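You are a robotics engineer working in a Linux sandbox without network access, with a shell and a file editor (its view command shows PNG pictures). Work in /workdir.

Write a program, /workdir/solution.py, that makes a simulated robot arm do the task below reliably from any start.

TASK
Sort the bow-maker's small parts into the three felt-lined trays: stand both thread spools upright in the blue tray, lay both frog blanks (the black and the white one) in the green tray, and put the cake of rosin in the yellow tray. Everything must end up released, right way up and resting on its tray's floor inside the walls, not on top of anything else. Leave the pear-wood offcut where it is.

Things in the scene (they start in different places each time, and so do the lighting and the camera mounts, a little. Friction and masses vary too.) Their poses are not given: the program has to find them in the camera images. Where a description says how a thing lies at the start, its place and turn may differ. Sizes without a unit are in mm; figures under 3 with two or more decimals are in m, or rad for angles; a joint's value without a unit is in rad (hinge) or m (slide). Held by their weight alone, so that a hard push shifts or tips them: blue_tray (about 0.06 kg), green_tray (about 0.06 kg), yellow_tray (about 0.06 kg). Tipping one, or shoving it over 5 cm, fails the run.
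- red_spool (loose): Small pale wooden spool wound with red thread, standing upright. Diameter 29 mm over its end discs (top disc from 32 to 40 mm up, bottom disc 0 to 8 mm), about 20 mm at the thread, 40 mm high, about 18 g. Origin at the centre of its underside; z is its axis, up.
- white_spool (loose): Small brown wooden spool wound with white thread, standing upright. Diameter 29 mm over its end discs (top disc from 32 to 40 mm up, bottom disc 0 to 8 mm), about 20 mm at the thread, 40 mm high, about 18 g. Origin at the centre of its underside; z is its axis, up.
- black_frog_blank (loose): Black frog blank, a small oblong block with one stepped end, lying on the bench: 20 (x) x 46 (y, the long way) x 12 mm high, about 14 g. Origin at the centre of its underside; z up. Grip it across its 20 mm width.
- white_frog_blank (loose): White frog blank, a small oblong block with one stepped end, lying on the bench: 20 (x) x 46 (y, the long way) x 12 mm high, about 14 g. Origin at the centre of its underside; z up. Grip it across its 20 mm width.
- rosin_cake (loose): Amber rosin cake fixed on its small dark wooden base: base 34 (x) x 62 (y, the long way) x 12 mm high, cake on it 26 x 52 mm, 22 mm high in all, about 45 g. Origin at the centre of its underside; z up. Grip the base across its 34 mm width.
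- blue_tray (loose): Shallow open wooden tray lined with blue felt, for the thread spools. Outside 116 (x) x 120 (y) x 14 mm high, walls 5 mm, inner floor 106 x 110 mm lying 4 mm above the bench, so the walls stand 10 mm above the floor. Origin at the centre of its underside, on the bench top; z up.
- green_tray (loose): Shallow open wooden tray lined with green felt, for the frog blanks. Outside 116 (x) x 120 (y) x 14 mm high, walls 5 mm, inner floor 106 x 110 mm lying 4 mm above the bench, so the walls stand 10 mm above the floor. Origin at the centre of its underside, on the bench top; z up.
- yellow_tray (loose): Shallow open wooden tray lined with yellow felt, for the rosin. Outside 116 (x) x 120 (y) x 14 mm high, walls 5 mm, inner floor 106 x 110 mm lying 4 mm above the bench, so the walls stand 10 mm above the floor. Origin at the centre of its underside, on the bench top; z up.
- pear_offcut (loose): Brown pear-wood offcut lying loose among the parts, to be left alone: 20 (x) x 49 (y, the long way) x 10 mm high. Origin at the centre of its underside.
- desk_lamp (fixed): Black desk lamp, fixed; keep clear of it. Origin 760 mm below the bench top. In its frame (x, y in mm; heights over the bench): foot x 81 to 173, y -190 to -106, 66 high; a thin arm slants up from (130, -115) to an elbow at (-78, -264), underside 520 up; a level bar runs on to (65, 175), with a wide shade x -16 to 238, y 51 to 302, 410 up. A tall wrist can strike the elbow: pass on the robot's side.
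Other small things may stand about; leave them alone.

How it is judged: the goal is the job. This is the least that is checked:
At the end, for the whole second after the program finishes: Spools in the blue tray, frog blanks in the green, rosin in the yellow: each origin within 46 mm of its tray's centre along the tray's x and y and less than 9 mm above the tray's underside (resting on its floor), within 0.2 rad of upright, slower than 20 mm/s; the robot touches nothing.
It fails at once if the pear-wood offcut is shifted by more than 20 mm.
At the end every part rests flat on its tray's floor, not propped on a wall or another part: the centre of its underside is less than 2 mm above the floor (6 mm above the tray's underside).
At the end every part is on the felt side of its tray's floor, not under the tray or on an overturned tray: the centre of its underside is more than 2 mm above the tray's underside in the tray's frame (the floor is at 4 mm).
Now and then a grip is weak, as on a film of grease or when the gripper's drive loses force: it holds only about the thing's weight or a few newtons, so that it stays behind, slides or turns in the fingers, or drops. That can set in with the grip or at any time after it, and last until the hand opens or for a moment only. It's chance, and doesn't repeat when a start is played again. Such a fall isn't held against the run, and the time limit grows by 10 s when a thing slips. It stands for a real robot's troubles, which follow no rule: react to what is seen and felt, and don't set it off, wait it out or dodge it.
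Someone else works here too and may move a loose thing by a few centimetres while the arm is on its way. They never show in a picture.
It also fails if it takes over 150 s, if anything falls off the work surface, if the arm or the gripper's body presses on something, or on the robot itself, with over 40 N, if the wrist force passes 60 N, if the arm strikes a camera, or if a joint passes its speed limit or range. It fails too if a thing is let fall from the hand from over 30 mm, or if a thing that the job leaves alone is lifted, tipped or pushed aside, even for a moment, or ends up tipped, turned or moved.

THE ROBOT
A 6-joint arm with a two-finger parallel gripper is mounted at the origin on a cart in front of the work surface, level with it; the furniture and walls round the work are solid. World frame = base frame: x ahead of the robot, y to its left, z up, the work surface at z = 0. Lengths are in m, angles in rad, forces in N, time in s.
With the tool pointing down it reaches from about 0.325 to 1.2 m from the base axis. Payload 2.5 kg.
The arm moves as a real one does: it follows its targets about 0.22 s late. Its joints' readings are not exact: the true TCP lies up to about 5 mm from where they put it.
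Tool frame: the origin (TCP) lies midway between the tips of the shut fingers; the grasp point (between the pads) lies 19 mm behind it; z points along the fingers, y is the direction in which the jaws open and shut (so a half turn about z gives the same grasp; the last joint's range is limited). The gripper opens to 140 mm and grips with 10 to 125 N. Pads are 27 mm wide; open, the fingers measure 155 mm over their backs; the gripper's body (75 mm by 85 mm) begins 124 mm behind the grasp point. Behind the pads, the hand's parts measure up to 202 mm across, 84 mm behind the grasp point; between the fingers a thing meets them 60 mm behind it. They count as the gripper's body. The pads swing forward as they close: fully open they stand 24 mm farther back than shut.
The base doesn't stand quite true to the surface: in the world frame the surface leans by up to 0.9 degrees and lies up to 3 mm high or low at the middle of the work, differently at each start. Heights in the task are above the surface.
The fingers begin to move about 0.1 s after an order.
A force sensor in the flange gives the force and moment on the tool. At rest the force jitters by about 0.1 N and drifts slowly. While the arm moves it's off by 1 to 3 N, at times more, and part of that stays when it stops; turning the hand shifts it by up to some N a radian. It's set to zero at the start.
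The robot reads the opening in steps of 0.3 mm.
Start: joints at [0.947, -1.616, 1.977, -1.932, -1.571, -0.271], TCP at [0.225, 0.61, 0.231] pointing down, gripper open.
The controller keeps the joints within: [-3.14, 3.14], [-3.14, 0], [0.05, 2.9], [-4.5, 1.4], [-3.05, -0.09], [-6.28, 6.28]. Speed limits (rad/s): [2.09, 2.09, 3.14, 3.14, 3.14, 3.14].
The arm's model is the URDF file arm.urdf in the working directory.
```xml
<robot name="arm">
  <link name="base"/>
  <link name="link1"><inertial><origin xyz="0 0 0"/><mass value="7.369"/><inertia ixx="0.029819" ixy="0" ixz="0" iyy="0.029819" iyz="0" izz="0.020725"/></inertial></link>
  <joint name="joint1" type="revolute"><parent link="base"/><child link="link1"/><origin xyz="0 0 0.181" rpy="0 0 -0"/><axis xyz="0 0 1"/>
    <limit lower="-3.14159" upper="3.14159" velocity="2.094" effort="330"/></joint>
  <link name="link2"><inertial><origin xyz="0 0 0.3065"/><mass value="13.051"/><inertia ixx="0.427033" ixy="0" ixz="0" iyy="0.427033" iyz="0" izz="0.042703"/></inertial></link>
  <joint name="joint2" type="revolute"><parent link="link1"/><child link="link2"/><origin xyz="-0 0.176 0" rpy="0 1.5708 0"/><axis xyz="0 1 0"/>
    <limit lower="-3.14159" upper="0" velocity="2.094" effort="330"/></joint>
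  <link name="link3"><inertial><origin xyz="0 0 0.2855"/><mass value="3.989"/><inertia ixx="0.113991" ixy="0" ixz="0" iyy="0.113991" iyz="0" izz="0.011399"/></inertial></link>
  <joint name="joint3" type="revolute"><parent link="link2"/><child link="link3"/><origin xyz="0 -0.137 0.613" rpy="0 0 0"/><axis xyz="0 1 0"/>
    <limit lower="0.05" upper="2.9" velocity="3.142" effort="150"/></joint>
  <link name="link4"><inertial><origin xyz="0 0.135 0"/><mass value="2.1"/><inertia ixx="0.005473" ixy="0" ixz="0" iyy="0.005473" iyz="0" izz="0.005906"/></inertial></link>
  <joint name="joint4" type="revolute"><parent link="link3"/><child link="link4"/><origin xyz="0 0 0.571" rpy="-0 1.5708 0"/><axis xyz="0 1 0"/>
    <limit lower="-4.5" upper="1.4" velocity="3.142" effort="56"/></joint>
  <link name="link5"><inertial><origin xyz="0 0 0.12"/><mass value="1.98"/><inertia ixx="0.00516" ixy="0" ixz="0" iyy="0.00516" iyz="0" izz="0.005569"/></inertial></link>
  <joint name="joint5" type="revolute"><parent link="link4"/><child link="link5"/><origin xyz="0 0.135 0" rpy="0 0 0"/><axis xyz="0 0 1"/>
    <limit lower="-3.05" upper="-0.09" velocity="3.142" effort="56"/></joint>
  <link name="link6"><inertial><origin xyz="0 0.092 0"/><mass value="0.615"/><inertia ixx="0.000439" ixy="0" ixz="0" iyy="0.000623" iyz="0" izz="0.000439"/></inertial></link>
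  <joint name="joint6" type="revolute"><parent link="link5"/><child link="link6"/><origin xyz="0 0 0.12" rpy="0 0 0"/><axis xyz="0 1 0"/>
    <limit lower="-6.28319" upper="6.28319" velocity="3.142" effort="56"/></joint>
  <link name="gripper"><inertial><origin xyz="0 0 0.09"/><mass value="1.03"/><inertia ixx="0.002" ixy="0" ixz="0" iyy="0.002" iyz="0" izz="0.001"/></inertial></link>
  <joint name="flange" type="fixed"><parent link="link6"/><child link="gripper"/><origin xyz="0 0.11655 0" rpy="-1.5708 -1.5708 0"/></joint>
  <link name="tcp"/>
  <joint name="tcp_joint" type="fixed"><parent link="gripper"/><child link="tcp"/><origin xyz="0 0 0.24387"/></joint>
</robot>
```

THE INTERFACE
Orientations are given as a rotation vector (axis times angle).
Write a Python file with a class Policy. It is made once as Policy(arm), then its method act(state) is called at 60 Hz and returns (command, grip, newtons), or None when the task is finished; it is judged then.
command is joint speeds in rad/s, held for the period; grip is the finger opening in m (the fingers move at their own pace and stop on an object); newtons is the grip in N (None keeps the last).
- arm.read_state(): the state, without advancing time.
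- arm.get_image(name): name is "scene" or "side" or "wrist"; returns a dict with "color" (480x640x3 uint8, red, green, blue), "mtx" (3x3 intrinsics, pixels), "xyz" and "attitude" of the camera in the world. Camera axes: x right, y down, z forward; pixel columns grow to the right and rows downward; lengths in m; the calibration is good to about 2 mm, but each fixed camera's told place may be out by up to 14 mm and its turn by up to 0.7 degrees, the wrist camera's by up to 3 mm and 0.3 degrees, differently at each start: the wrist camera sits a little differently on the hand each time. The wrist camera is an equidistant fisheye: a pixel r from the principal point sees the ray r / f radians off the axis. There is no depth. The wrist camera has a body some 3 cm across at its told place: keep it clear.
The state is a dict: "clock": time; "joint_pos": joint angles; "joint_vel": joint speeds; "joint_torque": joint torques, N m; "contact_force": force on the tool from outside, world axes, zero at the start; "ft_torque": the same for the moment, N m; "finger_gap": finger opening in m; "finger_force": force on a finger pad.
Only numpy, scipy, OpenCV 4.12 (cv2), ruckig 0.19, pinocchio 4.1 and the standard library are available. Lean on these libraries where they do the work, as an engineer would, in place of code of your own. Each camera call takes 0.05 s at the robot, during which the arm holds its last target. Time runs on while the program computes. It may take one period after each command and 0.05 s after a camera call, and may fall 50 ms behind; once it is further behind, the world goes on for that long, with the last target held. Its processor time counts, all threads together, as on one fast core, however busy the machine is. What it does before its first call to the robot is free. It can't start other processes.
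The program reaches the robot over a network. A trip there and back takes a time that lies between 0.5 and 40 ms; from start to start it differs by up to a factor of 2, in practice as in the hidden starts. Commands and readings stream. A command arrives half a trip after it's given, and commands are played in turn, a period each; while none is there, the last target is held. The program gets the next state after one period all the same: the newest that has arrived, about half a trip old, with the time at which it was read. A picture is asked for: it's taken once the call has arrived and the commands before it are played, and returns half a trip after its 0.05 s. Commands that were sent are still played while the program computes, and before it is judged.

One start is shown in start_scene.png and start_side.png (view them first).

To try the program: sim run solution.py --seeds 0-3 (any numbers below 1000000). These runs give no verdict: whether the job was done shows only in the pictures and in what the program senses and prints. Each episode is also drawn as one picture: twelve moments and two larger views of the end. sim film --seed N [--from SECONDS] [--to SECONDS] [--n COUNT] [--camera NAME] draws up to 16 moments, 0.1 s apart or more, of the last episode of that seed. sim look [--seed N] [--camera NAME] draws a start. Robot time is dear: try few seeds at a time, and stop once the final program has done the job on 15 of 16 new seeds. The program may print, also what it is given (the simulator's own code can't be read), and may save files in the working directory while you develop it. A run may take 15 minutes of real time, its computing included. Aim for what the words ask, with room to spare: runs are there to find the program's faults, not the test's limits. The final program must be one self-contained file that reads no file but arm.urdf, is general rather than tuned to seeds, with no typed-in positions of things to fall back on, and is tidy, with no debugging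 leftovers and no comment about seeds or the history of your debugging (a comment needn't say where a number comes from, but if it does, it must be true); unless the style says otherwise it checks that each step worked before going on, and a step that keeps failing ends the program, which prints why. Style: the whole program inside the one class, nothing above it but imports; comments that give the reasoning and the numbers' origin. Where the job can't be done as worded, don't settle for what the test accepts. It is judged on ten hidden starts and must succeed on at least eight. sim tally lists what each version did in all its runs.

```bash
cd /workdir; ls -la; sim --help; cat arm.urdf | head -5; nproc; python3 -V
```

View /workdir/start_scene.png

View /workdir/start_side.png

```text
total 872
drwxr-xr-x  3 agent agent   4096 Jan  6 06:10 .
drwxr-xr-x 23 root  root    4096 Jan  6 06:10 ..
-rw-r--r--  1 agent agent   2862 Jan  1  1970 arm.urdf
drwxr-xr-x  2 agent agent   4096 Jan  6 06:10 pics
-rw-r--r--  1 agent agent 480402 Jan  1  1970 start_scene.png
-rw-r--r--  1 agent agent 391789 Jan  1  1970 start_side.png
usage: sim [-h] {run,look,film,tally} ...

positional arguments:
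  {run,look,film,tally}

options:
  -h, --help            show this help message and exit
<robot name="arm">
  <link name="base"/>
  <link name="link1"><inertial><origin xyz="0 0 0"/><mass value="7.369"/><inertia ixx="0.029819" ixy="0" ixz="0" iyy="0.029819" iyz="0" izz="0.020725"/></inertial></link>
  <joint name="joint1" type="revolute"><parent link="base"/><child link="link1"/><origin xyz="0 0 0.181" rpy="0 0 -0"/><axis xyz="0 0 1"/>
    <limit lower="-3.14159" upper="3.14159" velocity="2.094" effort="330"/></joint>
4
Python 3.13.15
```

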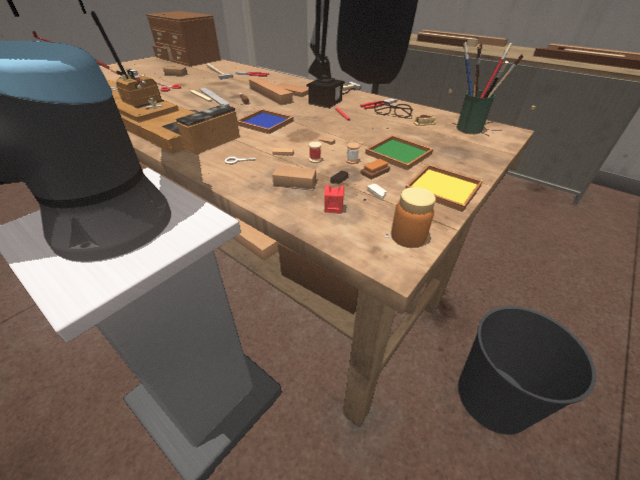

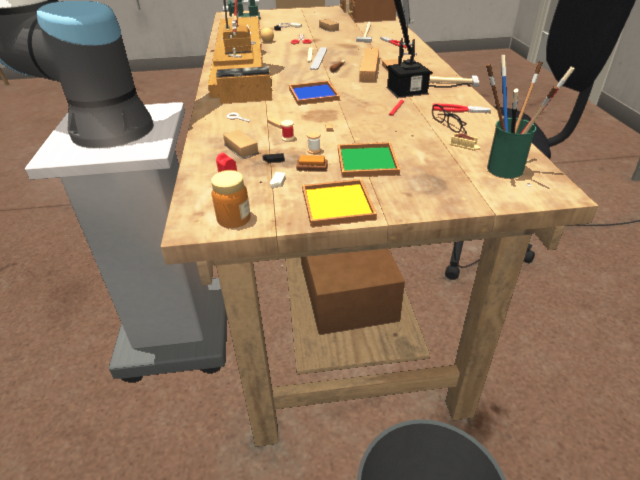

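```bash
cd /workdir; for c in run look film tally; do sim $c --help; done; ls pics; for s in 1 2 3; do sim look --seed $s; done; sim look --seed 1 --camera wrist; ls pics
```

```text
usage: sim run [-h] [--seeds SEEDS] [--film] program

positional arguments:
  program

options:
  -h, --help     show this help message and exit
  --seeds SEEDS
  --film
usage: sim look [-h] [--seed SEED] [--camera CAMERA]

options:
  -h, --help       show this help message and exit
  --seed SEED
  --camera CAMERA
usage: sim film [-h] [--seed SEED] [--from START] [--to STOP] [--n N]
                [--camera CAMERA]

options:
  -h, --help       show this help message and exit
  --seed SEED
  --from START
  --to STOP
  --n N
  --camera CAMERA
usage: sim tally [-h] [program]

positional arguments:
  program

options:
  -h, --help  show this help message and exit
picture: /workdir/pics/look_1.png
picture: /workdir/pics/look_2.png
picture: /workdir/pics/look_3.png
picture: /workdir/pics/look_4.png
look_1.png
look_2.png
look_3.png
look_4.png
```

View /workdir/pics/look_1.png

View /workdir/pics/look_2.png

View /workdir/pics/look_3.png

View /workdir/pics/look_4.png

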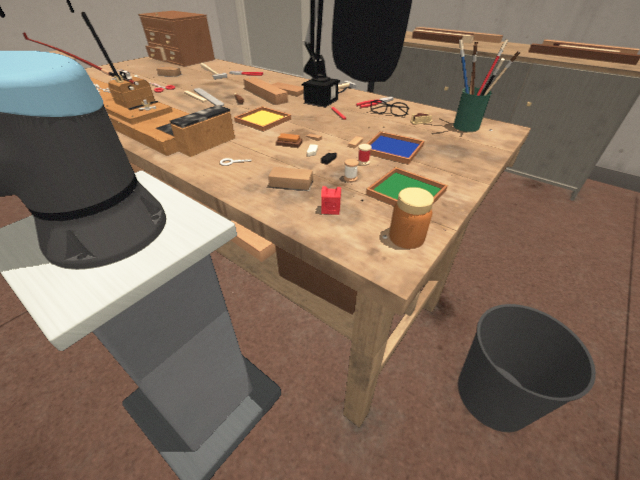

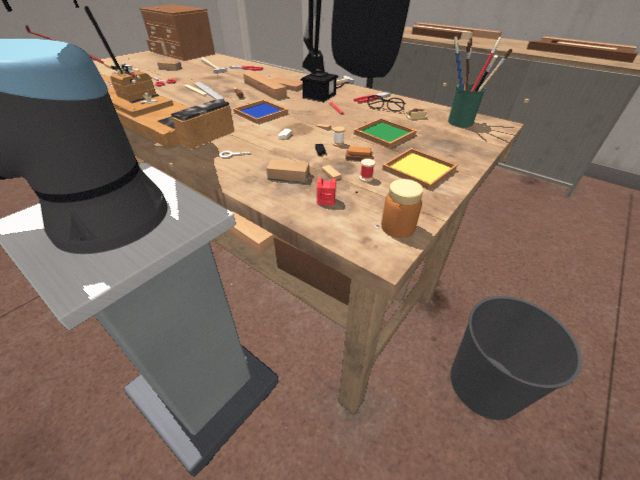

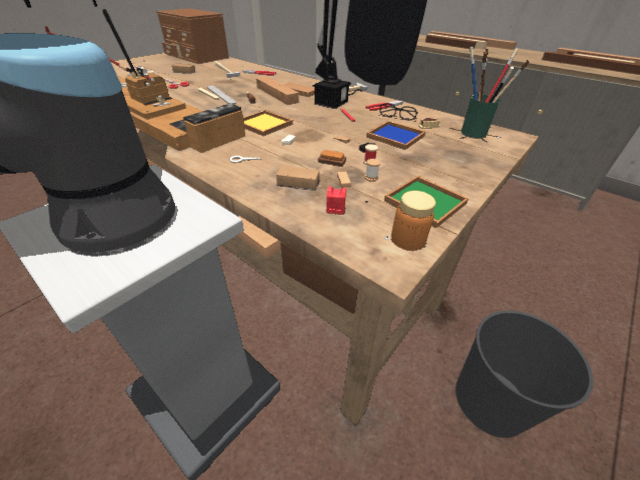

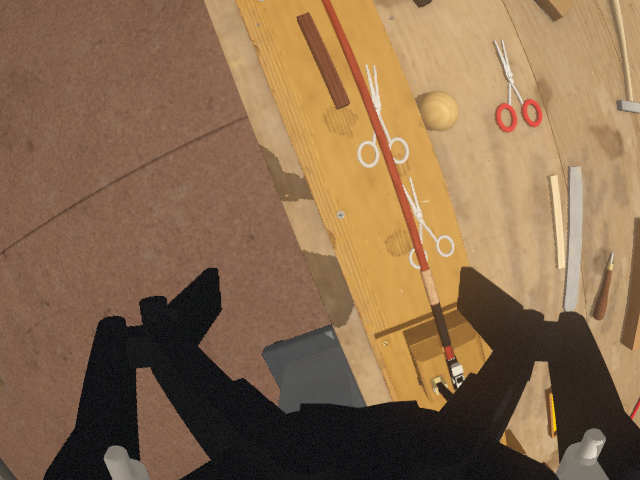

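```bash
cd /workdir; mkdir -p dev; cat > dev/p0.py <<'E'
import numpy as np, pickle, time
class Policy:
    def __init__(s, arm):
        s.arm=arm
    def act(s, st):
        print(st)
        d={n:s.arm.get_image(n) for n in ('scene','side','wrist')}
        for n in d: print(n,{k:v for k,v in d[n].items() if k!='color'})
        pickle.dump((st,d),open('dev/p0_%d.pkl'%int(time.time()*10),'wb'))
        print(dir(s.arm))
        return None
E
sim run dev/p0.py --seeds 0-1; ls dev pics
```

```text
seed 0: ran (1.54 s)
  peaks (forces smoothed over 0.04 s; joint_speed as a share of its limit): {'wrist_N': 0.03, 'joint_speed': 0.0}
  printed:
    {'clock': 0.0, 'joint_pos': array([ 0.94699694, -1.6163015 ,  1.97740578, -1.93189885, -1.57080062,
           -0.27100786]), 'joint_vel': array([ 1.03382973e-03, -5.95854565e-04, -2.23301087e-03, -8.00836642e-04,
           -1.87202348e-03, -3.63582821e-06]), 'joint_torque': array([ 9.74601333e-03, -4.07144395e+01, -4.45949052e+01, -4.26319387e+00,
           -2.24482856e-02,  3.71415019e-03]), 'contact_force': array([0., 0., 0.]), 'ft_torque': array([-3.79422316e-05, -5.33859320e-04,  3.22937055e-04]), 'finger_force': 0.0, 'finger_gap': 0.140128}
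    scene {'mtx': array([[318.49075719,   0.        , 319.86100461],
           [  0.        , 318.49075719, 240.31956774],
           [  0.        ,   0.        ,   1.        ]]), 'xyz': array([-0.12530866, -0.58600722,  0.34935864]), 'attitude': array([-2.07856857,  1.05195221, -0.42722356])}
    side {'mtx': array([[467.86573939,   0.        , 322.5883924 ],
           [  0.        , 467.86573939, 238.3625823 ],
           [  0.        ,   0.        ,   1.        ]]), 'xyz': array([ 0.36431717, -1.10489888,  0.46147977]), 'attitude': array([-2.22681849,  0.16927948, -0.04622955])}
    wrist {'mtx': array([[371.64829954,   0.        , 325.01954784],
           [  0.        , 371.64829954, 242.18041668],
           [  0.        ,   0.        ,   1.        ]]), 'xyz': array([0.23894896, 0.678455  , 0.45565001]), 'attitude': array([ 2.88923023, -0.51640573, -0.05524923])}
    ['MotionError', '__class__', '__delattr__', '__dict__', '__dir__', '__doc__', '__eq__', '__format__', '__ge__', '__getattribute__', '__getstate__', '__gt__', '__hash__', '__init__', '__init_subclass__', '__le__', '__lt__', '__module__', '__ne__', '__new__', '__reduce__', '__reduce_ex__', '__repr__', '__setattr__', '__sizeof__', '__str__', '__subclasshook__', '__weakref__', 'get_image', 'read_state']
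seed 1: ran (1.57 s)
  peaks (forces smoothed over 0.04 s; joint_speed as a share of its limit): {'wrist_N': 0.06, 'joint_speed': 0.0}
  printed:
    {'clock': 0.0, 'joint_pos': array([ 0.94700064, -1.61629814,  1.97740064, -1.93190258, -1.57079947,
           -0.27099816]), 'joint_vel': array([-5.52289160e-04,  3.46401263e-04, -2.01237190e-03,  5.65448692e-05,
            1.35731958e-03,  2.06087895e-03]), 'joint_torque': array([-6.59618840e-01, -3.95575385e+01, -4.48441281e+01, -4.29571802e+00,
           -2.32191174e-02,  8.25513213e-03]), 'contact_force': array([0., 0., 0.]), 'ft_torque': array([0.00618773, 0.00412492, 0.00233161]), 'finger_force': 0.0, 'finger_gap': 0.140128}
    scene {'mtx': array([[318.49075719,   0.        , 319.86100461],
           [  0.        , 318.49075719, 240.31956774],
           [  0.        ,   0.        ,   1.        ]]), 'xyz': array([-0.10142707, -0.56206556,  0.35352975]), 'attitude': array([-2.09941637,  1.0269062 , -0.4467754 ])}
    side {'mtx': array([[467.86573939,   0.        , 322.5883924 ],
           [  0.        , 467.86573939, 238.3625823 ],
           [  0.        ,   0.        ,   1.        ]]), 'xyz': array([ 0.38812755, -1.09644476,  0.49363292]), 'attitude': array([-2.27395077,  0.15042948, -0.03610987])}
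    wrist {'mtx': array([[371.64829954,   0.        , 325.01954784],
           [  0.        , 371.64829954, 242.18041668],
           [  0.        ,   0.        ,   1.        ]]), 'xyz': array([0.23895046, 0.67845426, 0.45564857]), 'attitude': array([ 2.88923025, -0.51640615, -0.05524918])}
    ['MotionError', '__class__', '__delattr__', '__dict__', '__dir__', '__doc__', '__eq__', '__format__', '__ge__', '__getattribute__', '__getstate__', '__gt__', '__hash__', '__init__', '__init_subclass__', '__le__', '__lt__', '__module__', '__ne__', '__new__', '__reduce__', '__reduce_ex__', '__repr__', '__setattr__', '__sizeof__', '__str__', '__subclasshook__', '__weakref__', 'get_image', 'read_state']
2 run
dev:
p0.py
p0_17992159309.pkl
p0_17992159325.pkl

pics:
look_1.png
look_2.png
look_3.png
look_4.png
```

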